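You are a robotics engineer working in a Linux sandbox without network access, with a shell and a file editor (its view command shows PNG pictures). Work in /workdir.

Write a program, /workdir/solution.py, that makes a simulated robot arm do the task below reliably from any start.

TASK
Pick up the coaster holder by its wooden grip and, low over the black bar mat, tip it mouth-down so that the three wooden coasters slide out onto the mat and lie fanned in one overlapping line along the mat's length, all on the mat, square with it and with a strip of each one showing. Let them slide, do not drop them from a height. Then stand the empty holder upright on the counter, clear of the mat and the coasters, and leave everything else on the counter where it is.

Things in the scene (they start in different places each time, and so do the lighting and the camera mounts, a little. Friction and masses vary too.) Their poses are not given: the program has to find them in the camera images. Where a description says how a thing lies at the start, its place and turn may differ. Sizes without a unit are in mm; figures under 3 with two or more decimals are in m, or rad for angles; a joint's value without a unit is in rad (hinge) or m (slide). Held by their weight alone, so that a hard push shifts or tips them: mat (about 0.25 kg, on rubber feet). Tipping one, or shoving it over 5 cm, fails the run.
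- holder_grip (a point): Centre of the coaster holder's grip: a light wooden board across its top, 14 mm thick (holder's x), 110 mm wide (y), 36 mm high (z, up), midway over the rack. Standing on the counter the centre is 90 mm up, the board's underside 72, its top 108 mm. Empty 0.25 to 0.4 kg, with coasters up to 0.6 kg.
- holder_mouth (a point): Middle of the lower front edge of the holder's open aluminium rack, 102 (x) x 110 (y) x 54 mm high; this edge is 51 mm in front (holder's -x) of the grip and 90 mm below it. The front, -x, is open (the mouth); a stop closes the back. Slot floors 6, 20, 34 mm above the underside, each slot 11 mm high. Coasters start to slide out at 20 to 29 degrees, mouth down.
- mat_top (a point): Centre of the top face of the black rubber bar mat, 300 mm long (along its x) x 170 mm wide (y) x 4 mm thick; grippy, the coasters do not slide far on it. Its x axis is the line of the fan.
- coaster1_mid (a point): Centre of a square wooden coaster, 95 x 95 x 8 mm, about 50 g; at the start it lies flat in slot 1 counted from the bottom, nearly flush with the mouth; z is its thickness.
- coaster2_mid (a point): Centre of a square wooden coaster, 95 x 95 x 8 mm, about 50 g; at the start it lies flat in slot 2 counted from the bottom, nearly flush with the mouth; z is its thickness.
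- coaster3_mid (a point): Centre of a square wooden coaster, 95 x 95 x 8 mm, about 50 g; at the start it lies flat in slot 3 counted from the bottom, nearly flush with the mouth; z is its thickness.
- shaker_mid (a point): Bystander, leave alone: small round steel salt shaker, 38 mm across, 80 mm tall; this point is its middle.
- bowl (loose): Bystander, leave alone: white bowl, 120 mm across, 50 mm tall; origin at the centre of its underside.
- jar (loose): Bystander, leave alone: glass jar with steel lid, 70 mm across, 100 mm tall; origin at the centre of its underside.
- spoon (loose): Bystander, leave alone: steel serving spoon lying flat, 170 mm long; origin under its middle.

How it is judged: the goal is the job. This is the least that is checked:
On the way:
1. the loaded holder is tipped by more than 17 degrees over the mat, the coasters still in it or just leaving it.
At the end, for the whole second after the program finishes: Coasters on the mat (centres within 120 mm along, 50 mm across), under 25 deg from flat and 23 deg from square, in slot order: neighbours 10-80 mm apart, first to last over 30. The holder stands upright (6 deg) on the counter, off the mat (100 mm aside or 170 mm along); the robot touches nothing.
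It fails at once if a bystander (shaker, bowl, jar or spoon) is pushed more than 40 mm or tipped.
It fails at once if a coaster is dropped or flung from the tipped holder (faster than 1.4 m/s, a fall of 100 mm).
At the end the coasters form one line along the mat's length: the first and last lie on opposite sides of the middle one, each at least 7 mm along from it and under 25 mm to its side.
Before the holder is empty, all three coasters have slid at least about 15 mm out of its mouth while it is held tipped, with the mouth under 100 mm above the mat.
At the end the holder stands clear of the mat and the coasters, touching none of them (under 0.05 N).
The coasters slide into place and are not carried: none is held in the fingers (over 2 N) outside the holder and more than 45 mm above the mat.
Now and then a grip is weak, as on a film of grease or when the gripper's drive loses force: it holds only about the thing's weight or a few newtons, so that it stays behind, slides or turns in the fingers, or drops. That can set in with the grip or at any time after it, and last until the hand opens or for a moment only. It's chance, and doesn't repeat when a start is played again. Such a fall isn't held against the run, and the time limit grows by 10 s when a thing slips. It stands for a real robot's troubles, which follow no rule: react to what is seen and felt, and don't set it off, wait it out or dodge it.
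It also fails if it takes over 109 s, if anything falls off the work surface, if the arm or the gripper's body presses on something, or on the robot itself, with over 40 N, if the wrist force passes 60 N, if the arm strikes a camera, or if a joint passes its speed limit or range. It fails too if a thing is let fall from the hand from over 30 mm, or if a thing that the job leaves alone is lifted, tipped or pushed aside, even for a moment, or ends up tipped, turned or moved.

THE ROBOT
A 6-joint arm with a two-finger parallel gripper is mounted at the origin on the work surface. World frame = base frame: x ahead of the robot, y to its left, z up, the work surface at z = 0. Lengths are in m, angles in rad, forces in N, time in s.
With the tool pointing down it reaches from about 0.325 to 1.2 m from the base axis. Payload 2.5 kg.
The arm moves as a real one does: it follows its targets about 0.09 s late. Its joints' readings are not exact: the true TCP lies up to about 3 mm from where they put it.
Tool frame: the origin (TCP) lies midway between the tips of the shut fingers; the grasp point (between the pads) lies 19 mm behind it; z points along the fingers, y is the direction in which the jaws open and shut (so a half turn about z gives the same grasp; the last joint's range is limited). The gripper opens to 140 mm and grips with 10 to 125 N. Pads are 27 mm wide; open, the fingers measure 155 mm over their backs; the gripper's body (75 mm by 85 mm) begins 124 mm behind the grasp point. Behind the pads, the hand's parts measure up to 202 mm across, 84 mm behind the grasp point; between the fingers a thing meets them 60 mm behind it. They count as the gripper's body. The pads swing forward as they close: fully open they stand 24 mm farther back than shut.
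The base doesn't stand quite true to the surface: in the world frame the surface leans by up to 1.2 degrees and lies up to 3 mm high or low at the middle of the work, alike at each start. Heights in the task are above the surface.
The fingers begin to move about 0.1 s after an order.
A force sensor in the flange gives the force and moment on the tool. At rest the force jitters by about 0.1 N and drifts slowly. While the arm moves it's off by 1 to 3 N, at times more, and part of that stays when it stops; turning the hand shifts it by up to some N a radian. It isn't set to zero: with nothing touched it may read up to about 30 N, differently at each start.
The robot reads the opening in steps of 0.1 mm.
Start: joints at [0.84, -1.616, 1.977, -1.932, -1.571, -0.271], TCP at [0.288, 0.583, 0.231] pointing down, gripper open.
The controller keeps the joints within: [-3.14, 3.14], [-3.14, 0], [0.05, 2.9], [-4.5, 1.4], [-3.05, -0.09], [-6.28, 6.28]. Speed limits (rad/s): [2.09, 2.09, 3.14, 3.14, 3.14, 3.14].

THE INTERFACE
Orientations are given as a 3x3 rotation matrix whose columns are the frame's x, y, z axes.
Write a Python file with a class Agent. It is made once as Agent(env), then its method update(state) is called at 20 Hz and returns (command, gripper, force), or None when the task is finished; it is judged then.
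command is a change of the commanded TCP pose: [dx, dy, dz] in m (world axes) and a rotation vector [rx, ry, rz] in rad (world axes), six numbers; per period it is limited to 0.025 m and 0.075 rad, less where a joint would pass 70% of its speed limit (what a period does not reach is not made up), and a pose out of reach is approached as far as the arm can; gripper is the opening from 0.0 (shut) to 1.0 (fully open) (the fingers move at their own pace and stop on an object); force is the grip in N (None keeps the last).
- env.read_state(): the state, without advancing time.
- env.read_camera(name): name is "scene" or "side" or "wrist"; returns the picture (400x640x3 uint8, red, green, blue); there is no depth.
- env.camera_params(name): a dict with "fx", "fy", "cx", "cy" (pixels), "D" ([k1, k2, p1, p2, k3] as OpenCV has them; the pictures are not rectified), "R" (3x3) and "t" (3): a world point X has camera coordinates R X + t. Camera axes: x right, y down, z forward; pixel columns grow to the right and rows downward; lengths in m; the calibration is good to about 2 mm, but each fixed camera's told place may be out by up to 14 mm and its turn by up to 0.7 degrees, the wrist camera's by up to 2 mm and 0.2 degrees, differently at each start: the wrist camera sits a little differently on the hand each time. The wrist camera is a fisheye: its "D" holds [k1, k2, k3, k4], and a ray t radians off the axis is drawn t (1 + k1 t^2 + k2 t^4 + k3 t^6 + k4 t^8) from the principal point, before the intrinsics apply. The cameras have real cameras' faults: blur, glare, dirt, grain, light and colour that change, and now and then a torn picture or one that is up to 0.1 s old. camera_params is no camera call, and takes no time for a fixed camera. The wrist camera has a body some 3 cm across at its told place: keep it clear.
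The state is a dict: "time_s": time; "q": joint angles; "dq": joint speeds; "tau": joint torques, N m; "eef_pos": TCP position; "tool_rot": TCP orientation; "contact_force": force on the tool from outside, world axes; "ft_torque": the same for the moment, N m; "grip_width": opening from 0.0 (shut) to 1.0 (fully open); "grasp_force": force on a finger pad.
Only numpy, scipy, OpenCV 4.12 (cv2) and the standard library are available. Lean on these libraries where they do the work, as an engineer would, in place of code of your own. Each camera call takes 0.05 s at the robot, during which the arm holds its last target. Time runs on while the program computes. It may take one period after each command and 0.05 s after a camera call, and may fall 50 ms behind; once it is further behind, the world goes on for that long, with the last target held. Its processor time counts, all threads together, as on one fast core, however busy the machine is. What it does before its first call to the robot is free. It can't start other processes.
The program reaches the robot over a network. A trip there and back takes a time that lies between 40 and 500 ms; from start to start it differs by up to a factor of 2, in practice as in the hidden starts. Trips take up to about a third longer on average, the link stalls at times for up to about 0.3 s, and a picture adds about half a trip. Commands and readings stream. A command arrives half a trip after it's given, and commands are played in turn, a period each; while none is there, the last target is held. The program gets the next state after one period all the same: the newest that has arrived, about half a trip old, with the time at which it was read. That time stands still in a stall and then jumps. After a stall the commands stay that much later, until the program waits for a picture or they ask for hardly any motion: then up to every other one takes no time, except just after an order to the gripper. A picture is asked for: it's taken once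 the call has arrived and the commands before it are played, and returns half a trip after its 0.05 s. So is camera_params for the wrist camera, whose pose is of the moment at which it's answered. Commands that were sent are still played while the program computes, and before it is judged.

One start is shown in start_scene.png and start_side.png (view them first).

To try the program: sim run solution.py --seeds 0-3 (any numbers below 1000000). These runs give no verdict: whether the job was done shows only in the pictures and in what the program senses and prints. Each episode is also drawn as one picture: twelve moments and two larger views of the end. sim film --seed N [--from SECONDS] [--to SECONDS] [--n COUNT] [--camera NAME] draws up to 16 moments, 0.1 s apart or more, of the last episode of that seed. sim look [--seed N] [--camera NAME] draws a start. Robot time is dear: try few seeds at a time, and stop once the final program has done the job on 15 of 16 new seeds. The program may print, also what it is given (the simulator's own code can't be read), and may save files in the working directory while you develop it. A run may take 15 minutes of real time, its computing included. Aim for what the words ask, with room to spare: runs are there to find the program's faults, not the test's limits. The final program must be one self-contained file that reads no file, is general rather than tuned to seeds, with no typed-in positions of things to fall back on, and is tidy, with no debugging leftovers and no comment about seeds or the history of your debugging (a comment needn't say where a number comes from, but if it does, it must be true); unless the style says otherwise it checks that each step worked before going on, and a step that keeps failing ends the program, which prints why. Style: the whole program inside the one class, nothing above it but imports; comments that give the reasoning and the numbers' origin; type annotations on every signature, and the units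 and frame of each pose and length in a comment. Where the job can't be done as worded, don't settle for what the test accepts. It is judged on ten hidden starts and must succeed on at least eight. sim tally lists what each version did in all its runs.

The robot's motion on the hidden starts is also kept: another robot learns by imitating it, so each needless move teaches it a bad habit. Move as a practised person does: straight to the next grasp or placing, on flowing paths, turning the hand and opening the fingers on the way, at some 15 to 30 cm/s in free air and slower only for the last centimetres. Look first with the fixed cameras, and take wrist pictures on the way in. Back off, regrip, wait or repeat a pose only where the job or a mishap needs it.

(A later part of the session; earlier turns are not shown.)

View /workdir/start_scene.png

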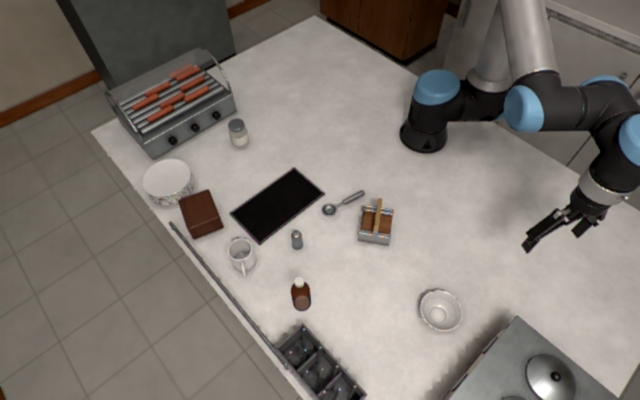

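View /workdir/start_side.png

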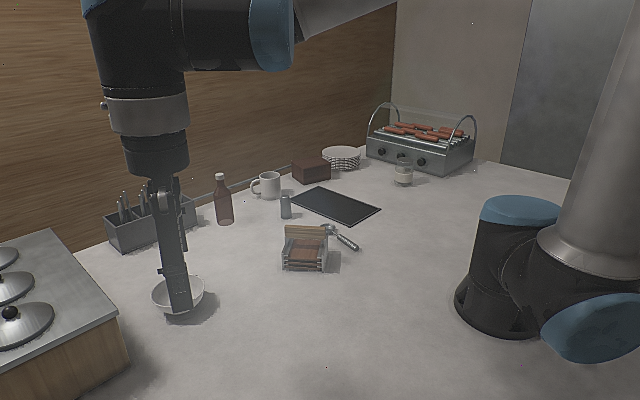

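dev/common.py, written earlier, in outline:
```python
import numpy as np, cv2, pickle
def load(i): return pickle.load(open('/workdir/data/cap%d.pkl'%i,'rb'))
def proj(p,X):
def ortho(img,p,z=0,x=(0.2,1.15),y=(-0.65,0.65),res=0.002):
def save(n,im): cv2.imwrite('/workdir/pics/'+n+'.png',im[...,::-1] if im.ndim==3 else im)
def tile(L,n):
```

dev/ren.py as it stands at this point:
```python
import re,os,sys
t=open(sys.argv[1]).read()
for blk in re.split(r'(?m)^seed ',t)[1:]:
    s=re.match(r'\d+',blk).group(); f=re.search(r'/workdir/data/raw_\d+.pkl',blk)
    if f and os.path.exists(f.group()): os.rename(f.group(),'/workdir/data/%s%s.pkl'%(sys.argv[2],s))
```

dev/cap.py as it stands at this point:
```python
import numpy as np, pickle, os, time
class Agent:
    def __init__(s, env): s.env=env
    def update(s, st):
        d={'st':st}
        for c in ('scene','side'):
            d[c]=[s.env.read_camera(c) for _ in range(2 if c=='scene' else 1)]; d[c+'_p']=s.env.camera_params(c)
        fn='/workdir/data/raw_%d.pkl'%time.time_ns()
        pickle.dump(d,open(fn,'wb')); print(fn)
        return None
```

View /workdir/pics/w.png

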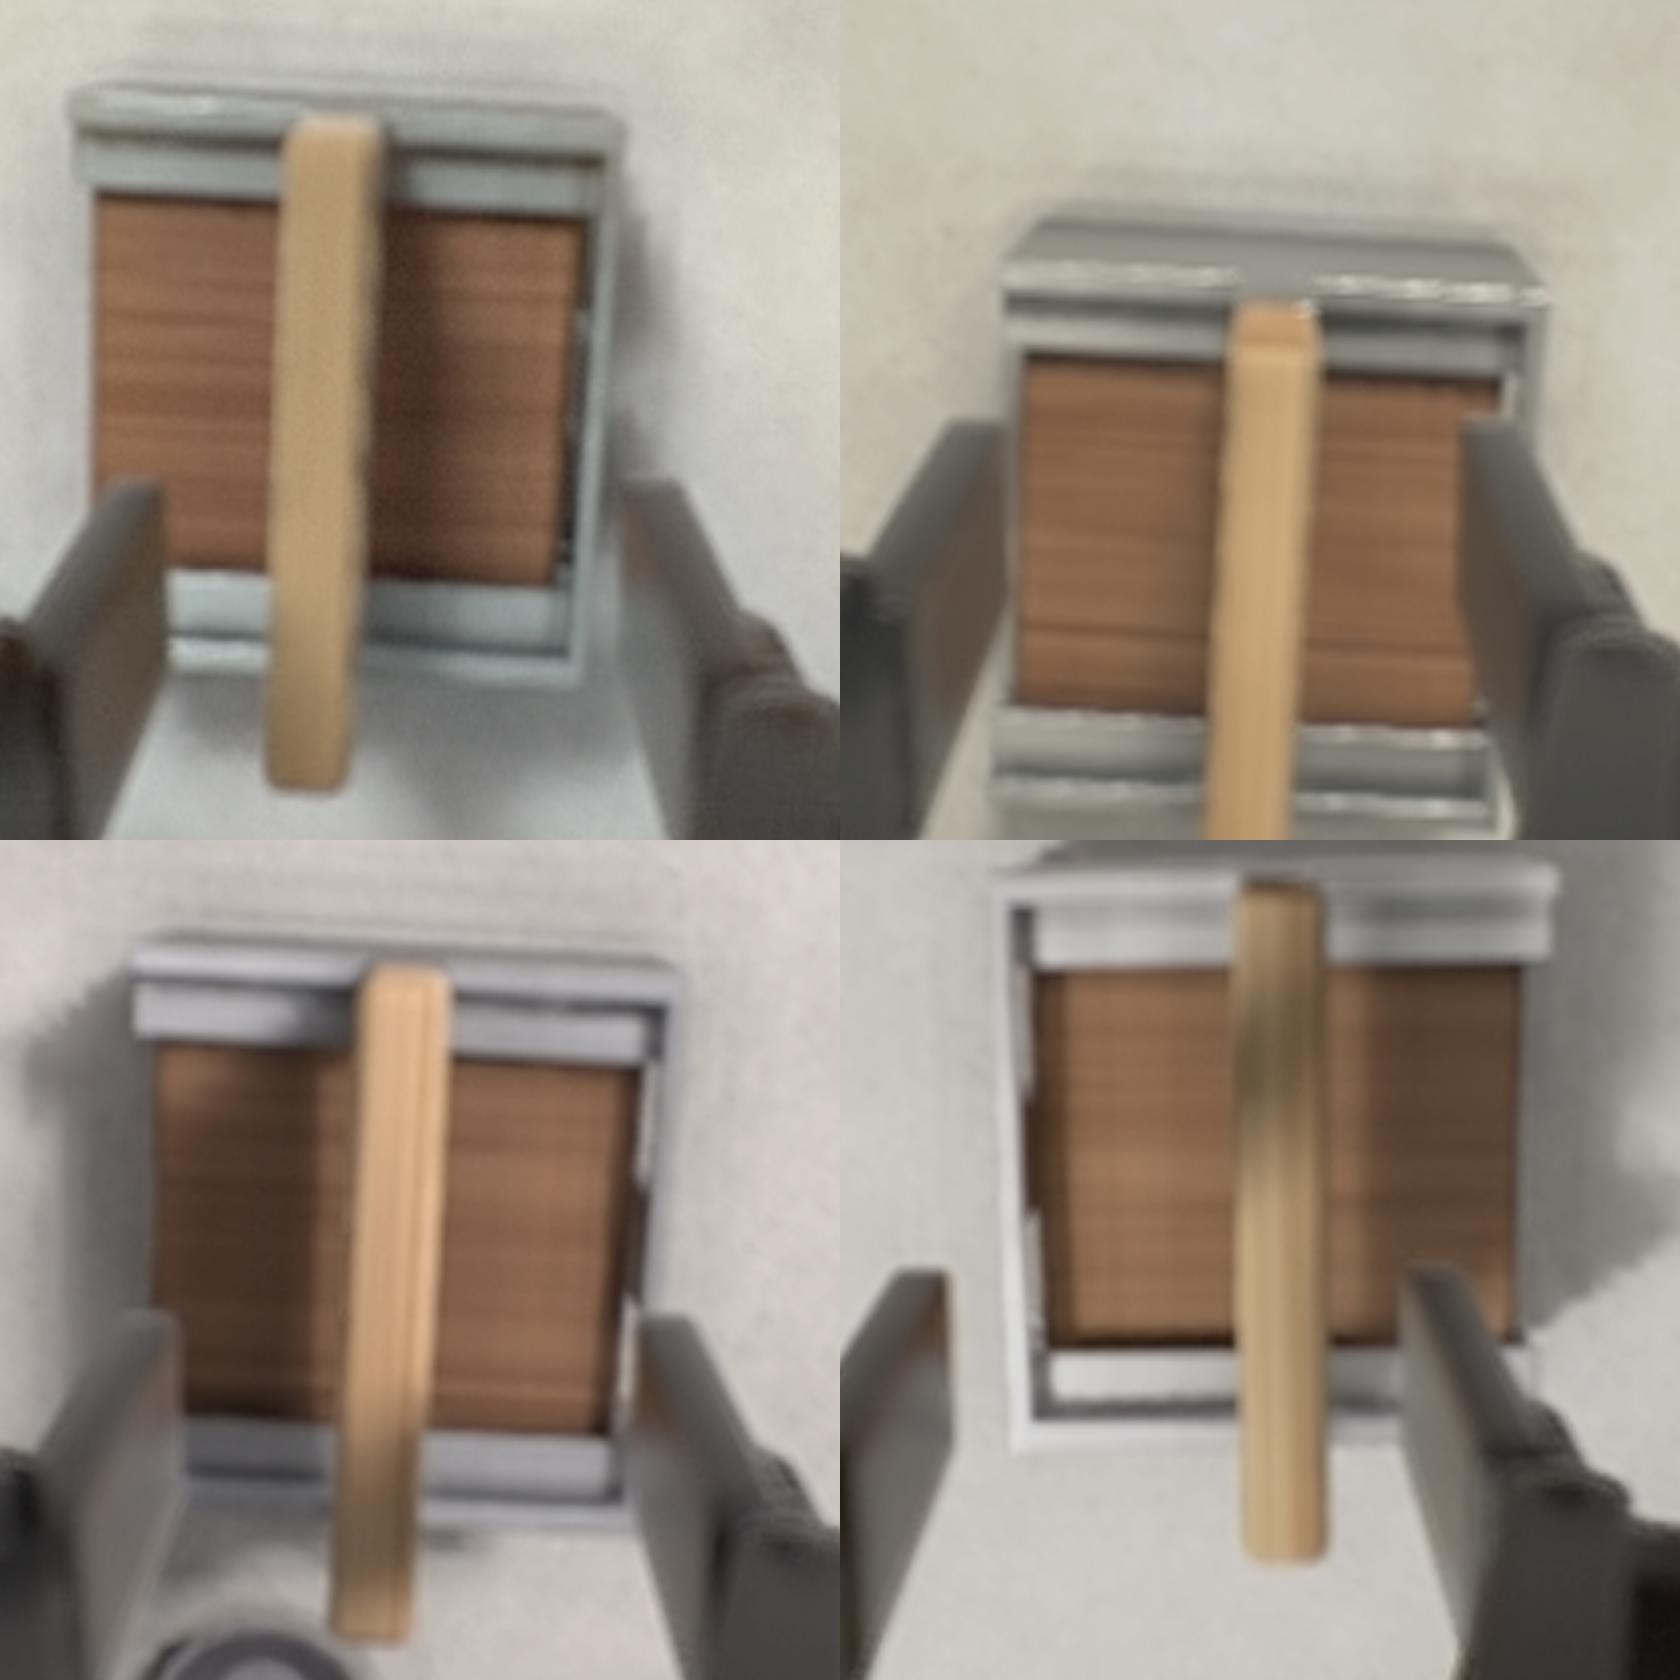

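```bash
cd /workdir; cat > dev/vision.txt <<'E'
    # ------------------------------------------------------------------ geometry

    @staticmethod
    def _pose(v: Sequence[float]) -> np.ndarray:
        """4x4 pose of [x, y, z (m), yaw, pitch, roll (rad)], in whatever frame v is given."""
        pose = np.eye(4)
        pose[:3, :3] = Rotation.from_euler("ZYX", v[3:6]).as_matrix()
        pose[:3, 3] = v[:3]
        return pose

    @staticmethod
    def _vector(pose: np.ndarray) -> np.ndarray:
        """The inverse of _pose."""
        return np.r_[pose[:3, 3], Rotation.from_matrix(pose[:3, :3]).as_euler("ZYX")]

    @staticmethod
    def _wrap(angle: float, period: float = 2 * np.pi) -> float:
        """The equivalent of angle (rad) that is nearest to zero."""
        return (angle + period / 2) % period - period / 2

    @staticmethod
    def _apply(pose: np.ndarray, points: np.ndarray) -> np.ndarray:
        """Points (m) of the pose's own frame, in the frame that the pose is given in."""
        return points @ pose[:3, :3].T + pose[:3, 3]

    # -------------------------------------------------------------------- vision

    class View:
        """A rectified picture with its pinhole camera. Points are in m, world frame."""

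        def __init__(self, picture: np.ndarray, params: dict, pose: np.ndarray) -> None:
            """pose: the camera in the world frame (m)."""
            self.K = np.array([[params["fx"], 0, params["cx"]], [0, params["fy"], params["cy"]], [0, 0, 1]])
            self.R, self.eye = pose[:3, :3], pose[:3, 3]
            lens = cv2.fisheye if len(params["D"]) == 4 else cv2
            size = picture.shape[1::-1]
            maps = lens.initUndistortRectifyMap(self.K, np.asarray(params["D"], float), np.eye(3),
                                                self.K, size, cv2.CV_32FC1)
            rgb = cv2.remap(picture, *maps, cv2.INTER_LINEAR, borderMode=cv2.BORDER_REPLICATE)
            rgb = cv2.GaussianBlur(rgb.astype(np.float32), (0, 0), 0.8)
            # The counter is white and fills most of the work area, so the brighter half of
            # that area gives the light's strength and colour.
            seen = self.plan(rgb, 0.0, 0.02).reshape(-1, 3)
            seen = seen[np.isfinite(seen[:, 0])]
            rgb /= np.median(seen[seen.sum(1) >= np.median(seen.sum(1))], axis=0) + 1e-3
            self.light = (rgb[..., 0] + rgb[..., 1] + rgb[..., 2]) / 3
            self.warmth = rgb[..., 0] - rgb[..., 2]
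            # 0 for grey things, 1 for wood, in shade as well as in light.
            self.wood = np.clip((self.warmth / (self.light + 0.1) - 0.12) / 0.35, 0, 1)
            self.hidden = np.zeros(picture.shape[:2], np.float32)  # 1 behind the fingers

        def project(self, points: np.ndarray) -> np.ndarray:
            """Pixels of points."""
            image = (points - self.eye) @ self.R @ self.K.T
            return image[..., :2] / np.maximum(image[..., 2:], 1e-3)

        def rays(self, pixels: np.ndarray) -> np.ndarray:
            """Directions through pixels, scaled to 1 m of depth."""
            return (pixels - self.K[:2, 2]) / np.diag(self.K)[:2] @ self.R[:, :2].T + self.R[:, 2]

        @staticmethod
        def sample(image: np.ndarray, pixels: np.ndarray) -> np.ndarray:
            """The image's values at a 2D array of pixels; NaN outside the picture."""
            return cv2.remap(image, pixels.astype(np.float32), None, cv2.INTER_LINEAR,
                             borderValue=(np.nan,) * 4)

        def plan(self, image: np.ndarray, height: float, cell: float) -> np.ndarray:
            """The work area from above, at a height (m); index [i, j] is AREA[0] + cell * (i, j)."""
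            (x0, y0), (x1, y1) = Agent.AREA
            x, y = np.meshgrid(np.arange(x0, x1, cell), np.arange(y0, y1, cell), indexing="ij")
            return self.sample(image, self.project(np.dstack([x, y, np.full_like(x, height)])))

    def _cast(self, model: np.ndarray, pose: np.ndarray, view: View,
              pixels: np.ndarray) -> tuple[np.ndarray, np.ndarray]:
        """Material and depth (m) that N pixels show of a model at a pose (world frame)."""
        eye = (view.eye - pose[:3, 3]) @ pose[:3, :3]
        slowness = (1 / (view.rays(pixels) @ pose[:3, :3] + 1e-12)).T.astype(np.float32)
        near, far = np.float32(0), np.float32(np.inf)
        for axis in range(3):
            ends = (model[:, 2 * axis:2 * axis + 2] / 1000 - eye[axis]).astype(np.float32)
            a, b = ends[:, :1] * slowness[axis], ends[:, 1:] * slowness[axis]
            near, far = np.maximum(near, np.minimum(a, b)), np.minimum(far, np.maximum(a, b))
        depths = np.where(near < far, near, np.inf)
        depth = depths.min(0)
        return np.where(np.isfinite(depth), model[depths.argmin(0), 6], self.GREY).astype(int), depth

    def _match(self, view: View, model: np.ndarray, guess: np.ndarray, reach: float,
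               turns: np.ndarray) -> tuple[np.ndarray, np.ndarray]:
        """Correlate drawings of the holder's wood with the picture, within reach (m) of guess
        (pose, world frame). Gives a score and a pose for each of the turns (rad about z)."""
        middle = self._apply(guess, np.array([0, 0, 0.055]))
        centre = view.project(middle)
        scale = view.K[0, 0] / ((middle - view.eye) @ view.R[:, 2])  # pixels per m
        step = max(1.0, 0.003 * scale)  # 3 mm is fine enough to start the edge fit
        half, slack = int(0.09 * scale / step), int(reach * scale / step)
        grid = np.dstack(np.meshgrid(*[np.arange(-half - slack, half + slack + 1)] * 2)) * step + centre
        wood, light = (np.nan_to_num(view.sample(image, grid)) for image in (view.wood, view.light))
        seen = np.dstack([wood, 1.5 * wood * np.minimum(light, 1)])
        inner = grid[slack:-slack, slack:-slack]
        scores, poses = [], []
        for turn in turns:
            pose = guess.copy()
            pose[:3, :3] = self._pose([0, 0, 0, turn, 0, 0])[:3, :3] @ guess[:3, :3]
            material = self._cast(model, pose, view, inner.reshape(-1, 2))[0].reshape(inner.shape[:2])
            drawing = cv2.GaussianBlur(self.LOOKS[material], (0, 0), 0.8)
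            _, score, _, at = cv2.minMaxLoc(cv2.matchTemplate(seen, drawing, cv2.TM_CCOEFF_NORMED))
            ray = view.rays(centre + step * (np.array(at) - slack))
            pose[:3, 3] += view.eye + ray * (middle[2] - view.eye[2]) / ray[2] - middle
            scores.append(score)
            poses.append(pose)
        return np.array(scores), np.array(poses)

    def _outline(self, view: View, model: np.ndarray, pose: np.ndarray) -> tuple[np.ndarray, ...]:
        """Where the model at pose (world frame) shows a clean border between two materials:
        points (m, model frame), normals in the picture, and the material on either side."""
        points, along = [], []
        for box in model[:, :6].reshape(-1, 3, 2) / 1000:
            for axis in range(3):
                spans = list(box)
                spans[axis] = np.arange(box[axis, 0] + 0.003, box[axis, 1] - 0.002, 0.003)
                points.append(np.stack(np.meshgrid(*spans), -1).reshape(-1, 3))
                along.append(np.tile(np.eye(3)[axis], (len(points[-1]), 1)))
        points, along = np.vstack(points), np.vstack(along)
        world = self._apply(pose, points)
        pixels = view.project(world)
        tangent = view.project(self._apply(pose, points + 1e-3 * along)) - pixels
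        normals = tangent[:, ::-1] * [1, -1] / (np.linalg.norm(tangent, axis=1, keepdims=True) + 1e-9)
        (before, d0), (after, d1), (far_before, _), (far_after, _) = (
            self._cast(model, pose, view, pixels + k * normals) for k in (-0.1, 0.1, -2.5, 2.5))
        in_front = np.minimum(d0, d1) > (world - view.eye) @ view.R[:, 2] - 0.002
        keep = (before != after) & (before == far_before) & (after == far_after) & in_front
        keep &= view.sample(view.hidden, pixels[None])[0] == 0
        return points[keep], normals[keep], before[keep], after[keep]

    def _fit(self, view: View, model: np.ndarray, guess: np.ndarray, doubt: Sequence[float],
             reaches: Sequence[int]) -> tuple[np.ndarray, float]:
        """Pull a model's outline onto the picture's edges, searching reaches pixels in turn.
        guess and the result are poses in the world frame; doubt is how far guess may be out
        (m and rad as for _pose, model frame). Also gives the share of the outline that fits."""
        doubt, shift, share = np.asarray(doubt), np.zeros(6), 0.0
        for reach in reaches:
            pose = guess @ self._pose(shift * doubt)
            points, normals, before, after = self._outline(view, model, pose)
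            if len(points) < 20:
                return pose, 0.0
            pixels = view.project(self._apply(pose, points))
            offsets = np.arange(-reach - 1, reach + 1.1, 0.5)
            lines = pixels[:, None] + offsets[:, None] * normals[:, None]
            # Wood against grey is told by colour, which shadows don't fake; the rest by brightness.
            pair = np.sort([before, after], axis=0)
            by_colour = (pair[0] == self.GREY) & (pair[1] != self.RUBBER)
            profile = np.where(by_colour[:, None], view.sample(view.warmth, lines), view.sample(view.light, lines))
            rising = np.where(by_colour, after != self.GREY, self.SHADES[after] > self.SHADES[before])
            slope = np.nan_to_num(profile[:, 4:] - profile[:, :-4]) * np.where(rising, 1, -1)[:, None]
            offsets = offsets[2:-2]
            best = (slope * np.exp(-0.5 * (offsets / reach) ** 2)).argmax(1)
            peak = np.maximum(slope - 0.6 * slope[np.arange(len(best)), best, None], 0)
            peak *= np.abs(offsets - offsets[best, None]) <= 2.5
            found = slope[np.arange(len(best)), best] > 0.015
            edge = pixels + normals * ((peak @ offsets) / (peak.sum(1) + 1e-9))[:, None]

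            def misses(x: np.ndarray) -> np.ndarray:
                drawn = view.project(self._apply(guess @ self._pose(x * doubt), points))
                return ((drawn - edge) * normals).sum(1)[found]

            def cost(x: np.ndarray) -> np.ndarray:
                # A Cauchy loss, so that stray edges have little pull; the guess counts like a few points.
                miss, soft = misses(x), reach / 4
                return np.r_[np.sign(miss) * soft * np.sqrt(np.log1p((miss / soft) ** 2)), 2 * x]

            shift = least_squares(cost, shift, method="lm", max_nfev=60).x
            share = float((np.abs(misses(shift)) < 1.5).sum() / len(points))
        return guess @ self._pose(shift * doubt), share

    def _search_holder(self, views: Sequence[View], model: np.ndarray) -> tuple[float, np.ndarray, np.ndarray]:
        """Look for the standing holder all over the work area, in the scene and the side view.
        Gives the mean score and the pose (world frame) according to each of the two."""
        scene, side = views
        cell = 0.01
        pale_wood = np.nan_to_num(scene.plan(scene.wood * np.minimum(scene.light, 1), 0.055, cell))
        heat = cv2.GaussianBlur(pale_wood, (0, 0), 3)
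        peaks = np.argwhere((heat == cv2.dilate(heat, np.ones((9, 9)))) & (heat > 0.08))
        turns = np.radians(np.arange(0, 360, 10))
        best = (0.0, np.eye(4), np.eye(4))
        for peak in sorted(peaks, key=lambda p: -heat[tuple(p)])[:5]:
            guess = self._pose([*(self.AREA[0] + cell * peak), 0, 0, 0, 0])
            scores, poses = self._match(scene, model, guess, 0.035, turns)
            guess[:3, 3] = poses[scores.argmax(), :3, 3]
            # Each camera's calibration may be out by 25 mm at the counter, so each gets its own place.
            side_scores, side_poses = self._match(side, model, guess, 0.05, turns)
            k = (scores + side_scores).argmax()
            best = max(best, ((scores[k] + side_scores[k]) / 2, poses[k], side_poses[k]), key=lambda b: b[0])
            if best[0] > 0.8:  # the other brown things score under 0.75
                break
        return best

    def _search_mat(self, views: Sequence[View]) -> tuple[np.ndarray, float]:
        """The mat's top (pose, world frame) as the scene camera has it, and the share of its outline seen."""
        cell, half = 0.006, 33
        plans = [np.nan_to_num(np.minimum(view.plan(view.light, 0.004, cell), 1), nan=1.0) for view in views]
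        grid = np.moveaxis(np.mgrid[-half:half + 1, -half:half + 1], 0, -1) * cell
        best = (-np.inf, np.eye(4))
        for yaw in np.radians(np.arange(-90, 90, 5)):
            # A dark rectangle in a light band, 24 mm to either side of the mat's border.
            outside = (np.abs(grid @ self._pose([0, 0, 0, yaw, 0, 0])[:2, :2]) - [0.15, 0.085]).max(-1)
            band = (np.sign(outside) * (np.abs(outside) < 0.024)).astype(np.float32)
            band -= (band != 0) * band.sum() / np.abs(band).sum()
            scene, side = (cv2.filter2D(plan, -1, band, borderType=cv2.BORDER_REPLICATE) for plan in plans)
            # Glare can pale the mat in one camera, so the other one votes too, with 40 mm of slack.
            _, score, _, at = cv2.minMaxLoc(scene + cv2.dilate(side, np.ones((15, 15))))
            if score > best[0]:
                best = (score, self._pose([*(self.AREA[0] + cell * np.array(at[::-1])), 0.004, yaw, 0, 0]))
        return self._fit(views[0], self.MAT, best[1], (0.03, 0.03, 1e-4, 0.1, 1e-4, 1e-4), (6, 3))
E
cat > dev/head.txt <<'E'
from __future__ import annotations

from typing import Any, Callable, Generator, Iterable, Sequence

import cv2
import numpy as np
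from scipy.optimize import least_squares
from scipy.spatial.transform import Rotation


class Agent:
    AREA = np.array([[0.2, -0.65], [1.0, 0.65]])
    GREY, COASTER, BOARD, RUBBER = range(4)
    SHADES = np.array([1.0, 0.45, 0.8, 0.1])
    LOOKS = np.array([[0, 0], [1, 0.65], [1, 1.05], [0, 0]], np.float32)
    MAT = np.array([[-150, 150, -85, 85, -4, 0, RUBBER]], float)
    EMPTY = np.array([
        [-7, 7, -55, 55, 72, 108, BOARD],
        [-51, 51, -55, -51, 0, 54, GREY], [-51, 51, 51, 55, 0, 54, GREY],  # side walls
        [-7, 7, -55, -51, 54, 72, GREY], [-7, 7, 51, 55, 54, 72, GREY],  # posts
        [-51, 47, -51, -37, 45, 48, GREY], [-51, 47, 37, 51, 45, 48, GREY],  # top ledges
        [48, 51, -51, 51, 48, 54, GREY], [48, 51, -11, 11, 0, 48, GREY],  # back bar and stop
    ], float)
    LOADED = np.vstack([EMPTY, [-49, 46, -47.5, 47.5, 6, 42, COASTER]])

E
cd dev; cat head.txt vision.txt > vis.py; cat >> common.py <<'E'
def campose(p):
    T=np.eye(4);T[:3,:3]=p['R'].T;T[:3,3]=-p['R'].T@p['t'];return T
def overlay(A,v,items,c=None,h=110,S=3):
    g=np.clip(np.dstack([v.light+v.warmth/2,v.light,v.light-v.warmth/2])*200,0,255).astype(np.uint8); g[v.hidden>0,2]//=2
    if c is None: o=np.zeros(2); size=(640*S,400*S)
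    else: o=v.project(c)-h; size=(2*h*S,)*2
    im=cv2.warpAffine(g,np.array([[1/S,0,o[0]],[0,1/S,o[1]]]),size,flags=cv2.INTER_CUBIC|cv2.WARP_INVERSE_MAP)
    for m,T in items:
        for q in (v.project(A._apply(T,A._outline(v,m,T)[0]))-o)*S: cv2.circle(im,tuple(np.round(q).astype(int)),1,(0,255,0),-1)
    return im
np.set_printoptions(precision=4,suppress=True,linewidth=200)
E
cat > t2.py <<'E'
from common import *
from vis import Agent
import time
A=Agent();L=[]
for i in range(20):
    d=load(i);t=time.process_time();vs=[A.View(d[c][0],d[c+'_p'],campose(d[c+'_p'])) for c in('scene','side')];t1=time.process_time()
    s,a,b=A._search_holder(vs,A.LOADED);t2=time.process_time();m,sh=A._search_mat(vs);t3=time.process_time()
    print(i,'%.2f'%s,A._vector(a)[[0,1,3]],A._vector(m)[[0,1,3]],'%.2f'%sh,np.diff([t,t1,t2,t3]));L.append(overlay(A,vs[0],[(A.MAT,m)],m[:3,3],70,2))
save('m',tile(L,5));L=[]
for i in range(1,5):
    D=pickle.load(open(f'../data/hov{i}.pkl','rb'));a=D['a']
    for w in D['w']:
        t=time.process_time();v=A.View(w[0],w[2],campose(w[2]));g=A._pose([a[1],a[2],0,a[3],0,0])
        s,P=A._match(v,A.LOADED,g,.04,np.radians(np.arange(-12,13,4)))
        T,sh=A._fit(v,A.LOADED,P[s.argmax()],(.01,.01,.01,.1,.01,.01),(8,4,3));print(i,s.max(),A._vector(T),sh,time.process_time()-t)
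        L.append(overlay(A,v,[(A.LOADED,T)],T[:3,3]+[0,0,.08],110,2 if w is D['w'][0] else 4))
save('w',tile(L[1::2],2))
E
python3 t2.py
```

View /workdir/pics/w.png

View /workdir/pics/m.png

```text
0 0.91 [ 0.5628 -0.2538 -2.4435] [ 0.5998  0.147  -0.2958] 1.00 [0.0217 0.0768 0.119 ]
1 0.90 [0.545  0.1452 0.6981] [ 0.6273 -0.1335  0.2643] 0.97 [0.0143 0.09   0.1258]
2 0.93 [ 0.5088 -0.2448  0.    ] [ 0.4747  0.1017 -0.2503] 0.94 [0.0112 0.0753 0.1245]
3 0.92 [0.5051 0.1206 0.1745] [ 0.5484 -0.1446  0.0519] 1.00 [0.0158 0.0939 0.1249]
4 0.90 [ 0.5598 -0.2362  2.4435] [ 0.6806  0.1201 -0.2465] 1.00 [0.0121 0.0736 0.1167]
5 0.88 [0.6422 0.1427 0.5236] [ 0.578  -0.2711 -0.1224] 1.00 [0.0134 0.0898 0.118 ]
6 0.90 [ 0.61   -0.1941  2.0944] [ 0.6309  0.2406 -0.0689] 1.00 [0.0121 0.0753 0.1223]
7 0.90 [ 0.5676  0.1976 -0.3491] [ 0.452  -0.0609 -0.1715] 1.00 [0.0112 0.0897 0.1194]
8 0.81 [ 0.5137 -0.2677 -0.8727] [0.5857 0.1503 0.1678] 1.00 [0.0111 0.0738 0.127 ]
9 0.83 [0.6764 0.2174 1.2217] [ 0.6149 -0.1336  0.1601] 1.00 [0.0117 0.0947 0.1311]
10 0.92 [ 0.6    -0.25   -1.0472] [ 0.7086  0.0983 -0.2194] 0.95 [0.0112 0.0737 0.1229]
11 0.90 [ 0.4663 -0.305   1.3963] [ 0.5473  0.1155 -0.278 ] 1.00 [0.011  0.0768 0.125 ]
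12 0.88 [ 0.6697  0.2543 -0.8727] [ 0.6169 -0.2123 -0.2025] 1.00 [0.0128 0.0952 0.1358]
13 0.92 [ 0.6126  0.3064 -0.1745] [ 0.6276 -0.2931 -0.1554] 0.94 [0.0124 0.0961 0.1236]
14 0.87 [0.57   0.21   0.8727] [ 0.6338 -0.2781  0.2178] 0.98 [0.0122 0.0913 0.126 ]
15 0.73 [ 0.655  -0.1158 -0.1745] [ 0.5247  0.1951 -0.2831] 0.89 [0.012  0.1522 0.1285]
16 0.85 [0.515  0.1595 1.5708] [ 0.5903 -0.207  -0.0956] 0.94 [0.0116 0.0941 0.124 ]
17 0.94 [ 0.5067 -0.3452 -1.3963] [ 0.5904  0.223  -0.0762] 1.00 [0.0127 0.0768 0.1269]
18 0.87 [0.6322 0.2436 2.0944] [ 0.603  -0.1874 -0.2682] 0.97 [0.0112 0.0933 0.1263]
19 0.90 [ 0.5098  0.3659 -2.7925] [ 0.5657 -0.2694 -0.26  ] 1.00 [0.0119 0.0914 0.1187]
1 0.9379511475563049 [ 0.5339  0.1336  0.0005  0.6414 -0.0006 -0.0009] 0.967741935483871 0.03795003999999924
1 0.9188578128814697 [ 0.5338  0.1332 -0.0007  0.641   0.0002 -0.0028] 0.9084967320261438 0.0552986200000003
2 0.9584172964096069 [ 0.5104 -0.2777  0.0018 -0.057  -0.0102 -0.0076] 0.9901960784313726 0.03602309000000048
2 0.9480389356613159 [ 0.5101 -0.278   0.0008 -0.0579 -0.0098 -0.0098] 0.8910891089108911 0.04381710999999999
3 0.9586964249610901 [ 0.501   0.1159 -0.0059  0.1163  0.0026 -0.004 ] 0.8725490196078431 0.041607389999999356
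3 0.9435040354728699 [ 0.5007  0.1163 -0.0052  0.1137  0.0033 -0.0031] 0.8507462686567164 0.042668039999999685
4 0.953923225402832 [ 0.5699 -0.2274  0.0002  2.4695  0.0078  0.0011] 0.9451219512195121 0.042710289999999596
4 0.9335525631904602 [ 0.5698 -0.2275 -0.0003  2.4715  0.0073  0.0023] 0.7757575757575758 0.04585708000000022
```

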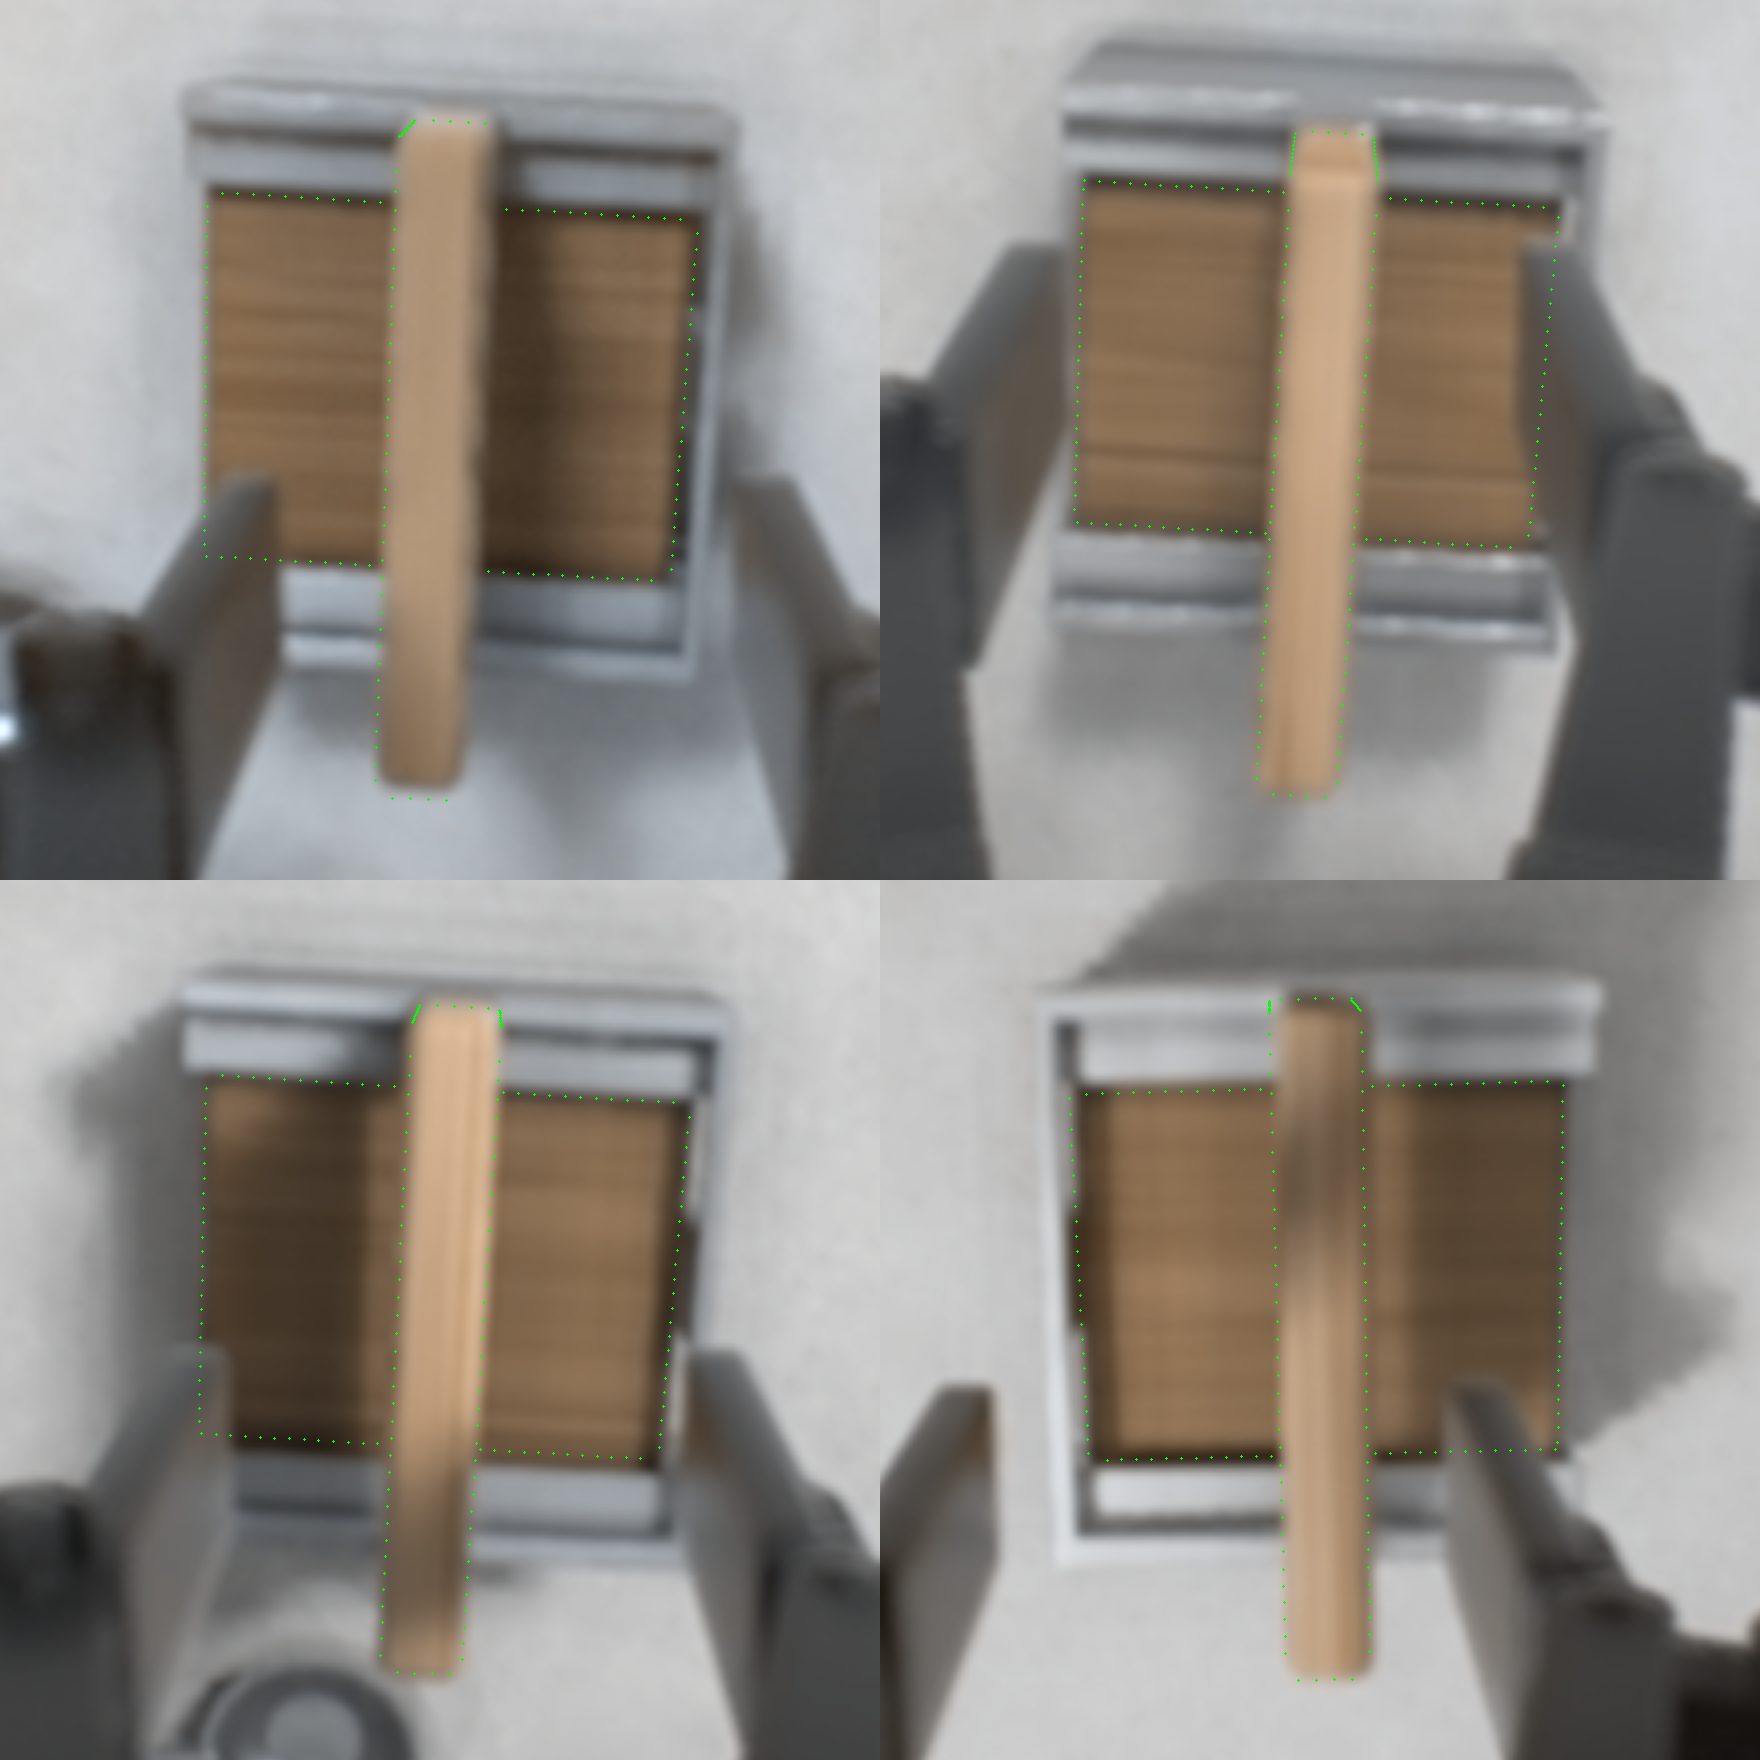

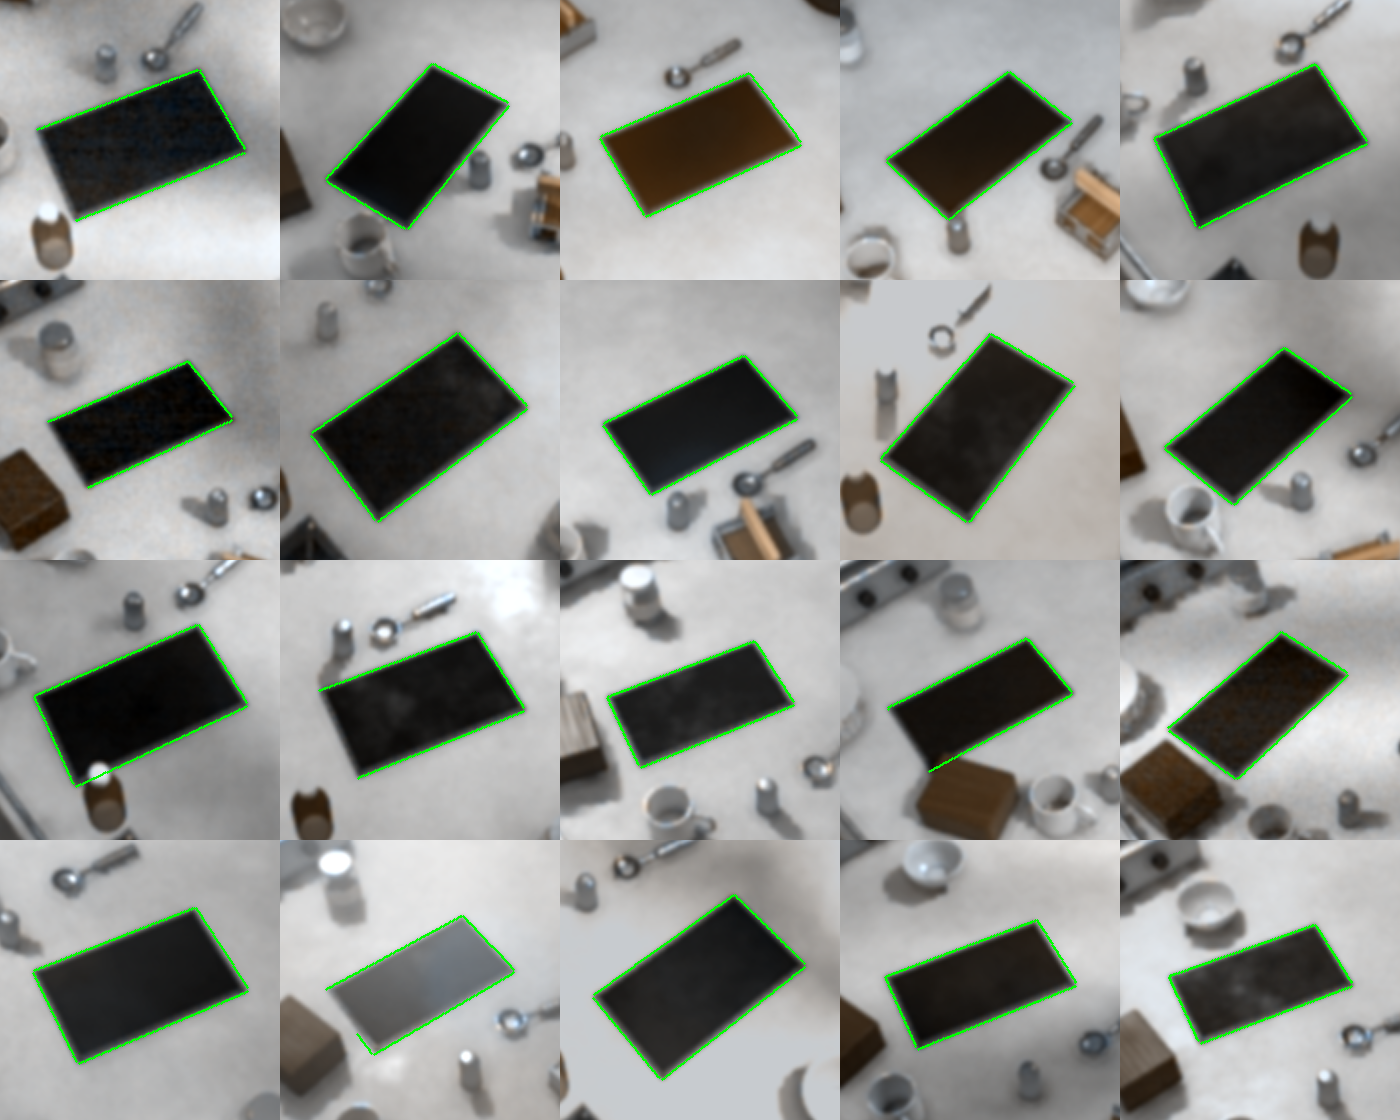

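```bash
cd /workdir/dev; python3 - <<'E'
s=open('vision.txt').read()
s=s.replace('''              pixels: np.ndarray) -> tuple[np.ndarray, np.ndarray]:
        """Material and depth (m) that N pixels show of a model at a pose (world frame)."""''','''              pixels: np.ndarray) -> np.ndarray:
        """Which box of a model at a pose (world frame) each of N pixels shows; -1 for none."""''')
s=s.replace('''        depth = depths.min(0)
        return np.where(np.isfinite(depth), model[depths.argmin(0), 6], self.GREY).astype(int), depth''','''        return np.where(np.isfinite(depths.min(0)), depths.argmin(0), -1)''')
s=s.replace('''            material = self._cast(model, pose, view, inner.reshape(-1, 2))[0].reshape(inner.shape[:2])
            drawing = cv2.GaussianBlur(self.LOOKS[material], (0, 0), 0.8)''','''            boxes = self._cast(model, pose, view, inner.reshape(-1, 2)).reshape(inner.shape[:2])
            drawing = cv2.GaussianBlur(looks[boxes], (0, 0), 0.8)''')
s=s.replace('''        scores, poses = [], []
''','''        looks = self.LOOKS[np.r_[model[:, 6], self.COUNTER]]
        scores, poses = [], []
''')
a=s.index('    def _outline'); b=s.index('    def _fit')
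s=s[:a]+'''    def _outline(self, view: View, model: np.ndarray, pose: np.ndarray, ground: int) -> tuple[np.ndarray, ...]:
        """Where a model at pose (world frame), over a ground material, shows a clean border: points
        (m, model frame), their normals in the picture, and the materials before and after each."""
        points, along, owner = [], [], []
        for index, box in enumerate(model[:, :6].reshape(-1, 3, 2) / 1000):
            for axis in range(3):
                spans = list(box)
                spans[axis] = np.arange(box[axis, 0] + 0.003, box[axis, 1] - 0.002, 0.002)
                points.append(np.stack(np.meshgrid(*spans), -1).reshape(-1, 3))
                along += [axis] * len(points[-1])
                owner += [index] * len(points[-1])
        points = np.vstack(points)
        pixels = view.project(self._apply(pose, points))
        tangent = view.project(self._apply(pose, points + 1e-3 * np.eye(3)[along])) - pixels
        length = np.linalg.norm(tangent, axis=1)
        normals = tangent[:, ::-1] * [1, -1] / (length[:, None] + 1e-9)
        boxes = np.array([self._cast(model, pose, view, pixels + k * normals) for k in (-2.5, -0.02, 0.02, 2.5)])
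        far_before, before, after, far_after = np.r_[model[:, 6], ground][boxes]
        keep = ((boxes[1] == owner) | (boxes[2] == owner)) & (before == far_before) & (after == far_after)
        keep &= np.abs(self.SHADES[before] - self.SHADES[after]) > 0.1  # aluminium is lost against the counter
        keep &= length > 0.4 * np.median(length)  # not seen end-on
        keep &= view.sample(view.hidden, pixels[None])[0] == 0
        return points[keep], normals[keep], before[keep], after[keep]

'''+s[b:]
s=s.replace('''             reaches: Sequence[int]) ->''','''             reaches: Sequence[int], ground: int = COUNTER) ->''').replace('self._outline(view, model, pose)','self._outline(view, model, pose, ground)')
a=s.index('            # Wood against grey is told');b=s.index('            offsets = offsets[2:-2]')
s=s[:a]+'''            # The board is as bright as the metal, so only its colour marks it there. All other
            # borders are strongest in blue, of which wood has least.
            by_colour = ((before == self.BOARD) | (after == self.BOARD)) & (np.minimum(before, after) <= self.METAL)
            profile = np.where(by_colour[:, None], -view.sample(view.warmth, lines), view.sample(view.blue, lines))
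            rise = np.sign(self.SHADES[after] - self.SHADES[before])
            slope = np.nan_to_num(profile[:, 4:] - profile[:, :-4]) * rise[:, None]
'''+s[b:]
s=s.replace('''            self.warmth = rgb[..., 0] - rgb[..., 2]
''','''            self.blue = rgb[..., 2].copy()
            self.warmth = rgb[..., 0] - self.blue
''')
open('vision.txt','w').write(s)
h=open('head.txt').read()
h=h.replace('GREY, COASTER, BOARD, RUBBER = range(4)','COUNTER, METAL, BOARD, COASTER, RUBBER = range(5)').replace('[1.0, 0.45, 0.8, 0.1]','[0.9, 0.85, 0.55, 0.3, 0.1]').replace('[[0, 0], [1, 0.65], [1, 1.05], [0, 0]]','[[0, 0], [0, 0], [1, 1.05], [1, 0.65], [0, 0]]').replace('GREY','METAL').replace('], float)','])').replace(']], float)',']])').replace('-47.5, 47.5','-47, 47')
open('head.txt','w').write(h)
E
sed -i 's/for m,T in items:/for m,T,*gr in items:/; s/A._outline(v,m,T)\[0\]/A._outline(v,m,T,gr[0] if gr else 0)[0]/' common.py
cat head.txt vision.txt > vis.py; python3 t2.py | tail -12
cat > motion0.txt <<'E'

    def __init__(self, env):
        self.env=env; self.steps=self._run(); self.opening=1.0; self.log=[]; self.pics=[]; self.tag=''
    def update(self, state):
        self.state=state
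        c=next(self.steps,None)
        if c is None:
            import pickle,time
            fn='/workdir/data/raw_%d.pkl'%time.time_ns(); pickle.dump(dict(log=self.log,pics=self.pics),open(fn,'wb')); print(fn)
            return None
        self.log.append((self.tag,state,self.tcp.copy()))
        return c,self.opening,80
    def _step(self,T):
        c=np.r_[T[:3,3]-self.tcp[:3,3],Rotation.from_matrix(T[:3,:3]@self.tcp[:3,:3].T).as_rotvec()]; self.tcp=T; return c
    @staticmethod
    def _ease(t,start,dur,ramp=.5):
        u=np.linspace(0,1,101); r=min(.5,ramp/dur); v=np.sin(np.pi/2*np.clip(np.minimum(u,1-u)/r,0,1))**2; s=np.cumsum(v)
        return np.interp((t-start)/dur,u,s/s[-1])
    def _glide(self,body,legs):
        v0=self._vector(self.tcp@body); inv=np.linalg.inv(body)
        for t in np.arange(.05,max(a+b for a,b,_ in legs)+.05,.05):
            yield self._step(self._pose(v0+sum(np.array(d)*self._ease(t,a,b) for a,b,d in legs))@inv)
    def _wait(self,T):
        for _ in range(round(T*20)): yield np.zeros(6)
    def _look(self,c,**k):
        im=self.env.read_camera(c); T=self.tcp@self.mount if c=='wrist' else self.cams[c]
        self.pics.append(dict(cam=c,im=im,p=self.par[c],T=T,tcp=self.tcp.copy(),st=self.env.read_state(),tag=self.tag,**k))
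        return self.View(im,self.par[c],T)
    def _run(self):
        P=self._pose; V=self._vector
        self.tcp=np.eye(4); self.tcp[:3,:3]=self.state['tool_rot']; self.tcp[:3,3]=self.state['eef_pos']
        self.par={c:self.env.camera_params(c) for c in ('scene','side','wrist')}; self.cams={}
        for c,p in self.par.items():
            T=np.eye(4);T[:3,:3]=p['R'].T;T[:3,3]=-p['R'].T@p['t']; self.cams[c]=T
        self.mount=np.linalg.inv(self.tcp)@self.cams['wrist']
        vs=[self._look(c) for c in ('scene','side')]
        s,h0,_=self._search_holder(vs,self.LOADED); mat,_=self._search_mat(vs)
        yaw=V(self.tcp)[3]; hy=V(h0)[3]; turn=self._wrap(hy+np.pi/2-yaw,np.pi)
        hand=P([0,0,0,0,0,np.pi]); d=np.r_[h0[:2,3],.15]-self.tcp[:3,3]; T=np.linalg.norm(d)/.3+.5
        self.opening=.5; self.tag='approach'
        yield from self._glide(hand,[(0,T,[*d,turn,0,0])]); yield from self._wait(.1)
        v=self._look('wrist',guess=h0)
        sc,ps=self._match(v,self.LOADED,h0,.045,np.radians(np.arange(-12,13,4)))
        h,sh=self._fit(v,self.LOADED,ps[sc.argmax()],(.01,.01,.004,.1,.01,.01),(8,4,3)); print('holder',V(h).round(4),sh)
        mat[:2,3]+=h[:2,3]-h0[:2,3]
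        h=P([*V(h)[:4],0,0]); d=h[:3,3]+[0,0,.071]-self.tcp[:3,3]; turn=self._wrap(V(h)[3]+np.pi/2-V(self.tcp)[3],np.pi)
        self.opening=.27; self.tag='down'
        yield from self._glide(hand,[(0,.6,[*d[:2],0,turn,0,0]),(0,.9,[0,0,d[2],0,0,0])])
        self.opening=0; self.tag='close'
        for _ in range(40):
            yield np.zeros(6)
            if self.state['grasp_force']>30: break
        G=np.linalg.inv(self.tcp)@h; self.tag='carry'
        my=self._wrap(V(mat)[3],np.pi); mat=P([*mat[:3,3],my,0,0])
        goal=self._apply(mat,np.array([-.055,0,.06])); d=goal-h[:3,3]; turn=self._wrap(my+np.pi-V(h)[3])
        T=max(np.linalg.norm(d[:2])/.3,abs(turn)/1.2)+.5
        yield from self._glide(G,[(0,.9,[0,0,.115,0,0,0]),(.5,T,[*d[:2],0,turn,0,0]),(T+.1,.7,[0,0,d[2]-.115,0,0,0])]); yield from self._wait(.1)
        v=self._look('wrist',G=G,mat=mat)
        cv2.fillConvexPoly(v.hidden,np.array([[215,100],[425,100],[640,400],[0,400]]),1)
        mat,sh=self._fit(v,self.MAT,mat,(.02,.02,.005,.05,.01,.01),(20,8,3)); print('mat',V(mat).round(4),sh)
        mat=P([*V(mat)[:4],0,0])
        M=G@P([-.051,0,0,np.pi,0,0]); th=np.radians(34); H=.011
        L1=.045; x=L1-.006/np.sin(th)-H/np.tan(th)
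        a=V(mat@P([x-.02,0,H,0,0,0])); d=a-V(self.tcp@M); d[3]=self._wrap(d[3]); f=mat[:3,0]*.02
        self.tag='tip'
        yield from self._glide(M,[(0,.9,d),(.35,1.1,[0,0,0,0,th,0]),(.7,.75,[*f,0,0,0])]); yield from self._wait(.2)
        self.tag='draw'; s0=(H+.006*np.cos(th))/np.sin(th); inv=np.linalg.inv(M)
        for t in np.arange(.05,2.01,.05):
            s=s0+(.118-s0)*self._ease(t,0,2.0); a=th+(np.radians(15)-th)*self._ease(s,.062,.05)
            yield self._step(mat@P([L1,0,0,0,a,0])@P([-s,0,-.006,0,0,0])@inv)
        self.tag='level'
        yield from self._glide(M,[(0,.6,[0,0,.04,0,-a,0])]); yield from self._wait(.1)
        self._look('wrist',G=G,mat=mat)
        self.tag='back'
        c=V(self.tcp@G); d=V(h)-c; d[3]=self._wrap(d[3],np.pi); T=max(np.linalg.norm(d[:2])/.3,abs(d[3])/1.2)+.5
        yield from self._glide(G,[(0,.6,[0,0,.115-c[2],0,0,0]),(.2,T,[*d[:2],0,d[3],0,0]),(T-.2,1.1,[0,0,h[2,3]-.115+.0005,0,0,0])]); yield from self._wait(.2)
        self.opening=.3; self.tag='open'; yield from self._wait(.4)
        yield from self._glide(hand,[(0,.7,[0,0,.08,0,0,0])]); yield from self._wait(.1)
        self._look('wrist',guess=h); self._look('scene'); self._look('side')
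E
cat head.txt vision.txt motion0.txt > proto.py; cd ..; sim run dev/proto.py --seeds 3-4 | tee dev/log; python3 dev/ren.py dev/log run
```

```text
16 0.85 [0.515  0.1595 1.5708] [ 0.5854 -0.2065 -0.0986] 0.97 [0.0117 0.0875 0.1286]
17 0.94 [ 0.5067 -0.3452 -1.3963] [ 0.5904  0.223  -0.0758] 1.00 [0.0116 0.0725 0.1323]
18 0.87 [0.6322 0.2436 2.0944] [ 0.6024 -0.1873 -0.2686] 0.85 [0.0126 0.0936 0.1363]
19 0.90 [ 0.5098  0.3659 -2.7925] [ 0.5655 -0.2693 -0.2604] 1.00 [0.0136 0.0936 0.1275]
1 0.9379511475563049 [ 0.5337  0.1364  0.0102  0.641  -0.0105 -0.0024] 0.921146953405018 0.04302580000000056
1 0.9188578128814697 [ 0.5337  0.1367  0.0094  0.6426 -0.0119 -0.0039] 0.822463768115942 0.046738400000000624
2 0.9584172964096069 [ 0.51   -0.2753  0.0086 -0.056  -0.0068 -0.0073] 0.8909774436090225 0.04962382999999981
2 0.9480389356613159 [ 0.5104 -0.276   0.0074 -0.0563 -0.0126 -0.0119] 0.7689393939393939 0.05363953000000077
3 0.9586964249610901 [ 0.5011  0.1177 -0.001   0.1155  0.0005 -0.0023] 0.8185185185185185 0.049168149999999855
3 0.9435040354728699 [ 0.501   0.1178 -0.0012  0.1125  0.0004 -0.0015] 0.7985074626865671 0.047267009999999665
4 0.953923225402832 [ 0.5698 -0.2275  0.0051  2.467   0.0053  0.0057] 0.7408759124087592 0.0673629
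4 0.9335525631904602 [ 0.571  -0.2265  0.0018  2.4668  0.0087  0.0008] 0.6631205673758865 0.04868273000000034
seed 3: ran (20.42 s, 0.31 s of it while the program computed)
  peaks (forces smoothed over 0.04 s; joint_speed as a share of its limit): {'wrist_N': 42.48, 'joint_speed': 0.45}
  printed:
    holder [ 0.5011  0.1178 -0.0011  0.1152 -0.0011 -0.0024] 0.8134328358208955
    mat [ 5.469e-01 -1.462e-01  4.500e-03  3.890e-02 -1.000e-04 -1.470e-02] 0.9828326180257511
    /workdir/data/raw_1799222053260744233.pkl
seed 4: ran (20.34 s, 0.28 s of it while the program computed)
  peaks (forces smoothed over 0.04 s; joint_speed as a share of its limit): {'wrist_N': 9.18, 'joint_speed': 0.4}
  printed:
    holder [ 5.7110e-01 -2.2640e-01  2.1000e-03  2.4629e+00  7.0000e-03  3.3000e-03] 0.6781609195402298
    mat [ 6.919e-01  1.211e-01  6.000e-03 -2.562e-01 -4.000e-04 -9.700e-03] 0.9949494949494949
    /workdir/data/raw_1799222049886293185.pkl
seed 3 drawn, picture: /workdir/pics/film_28_3.png
seed 4 drawn, picture: /workdir/pics/film_28_4.png
2 run
```

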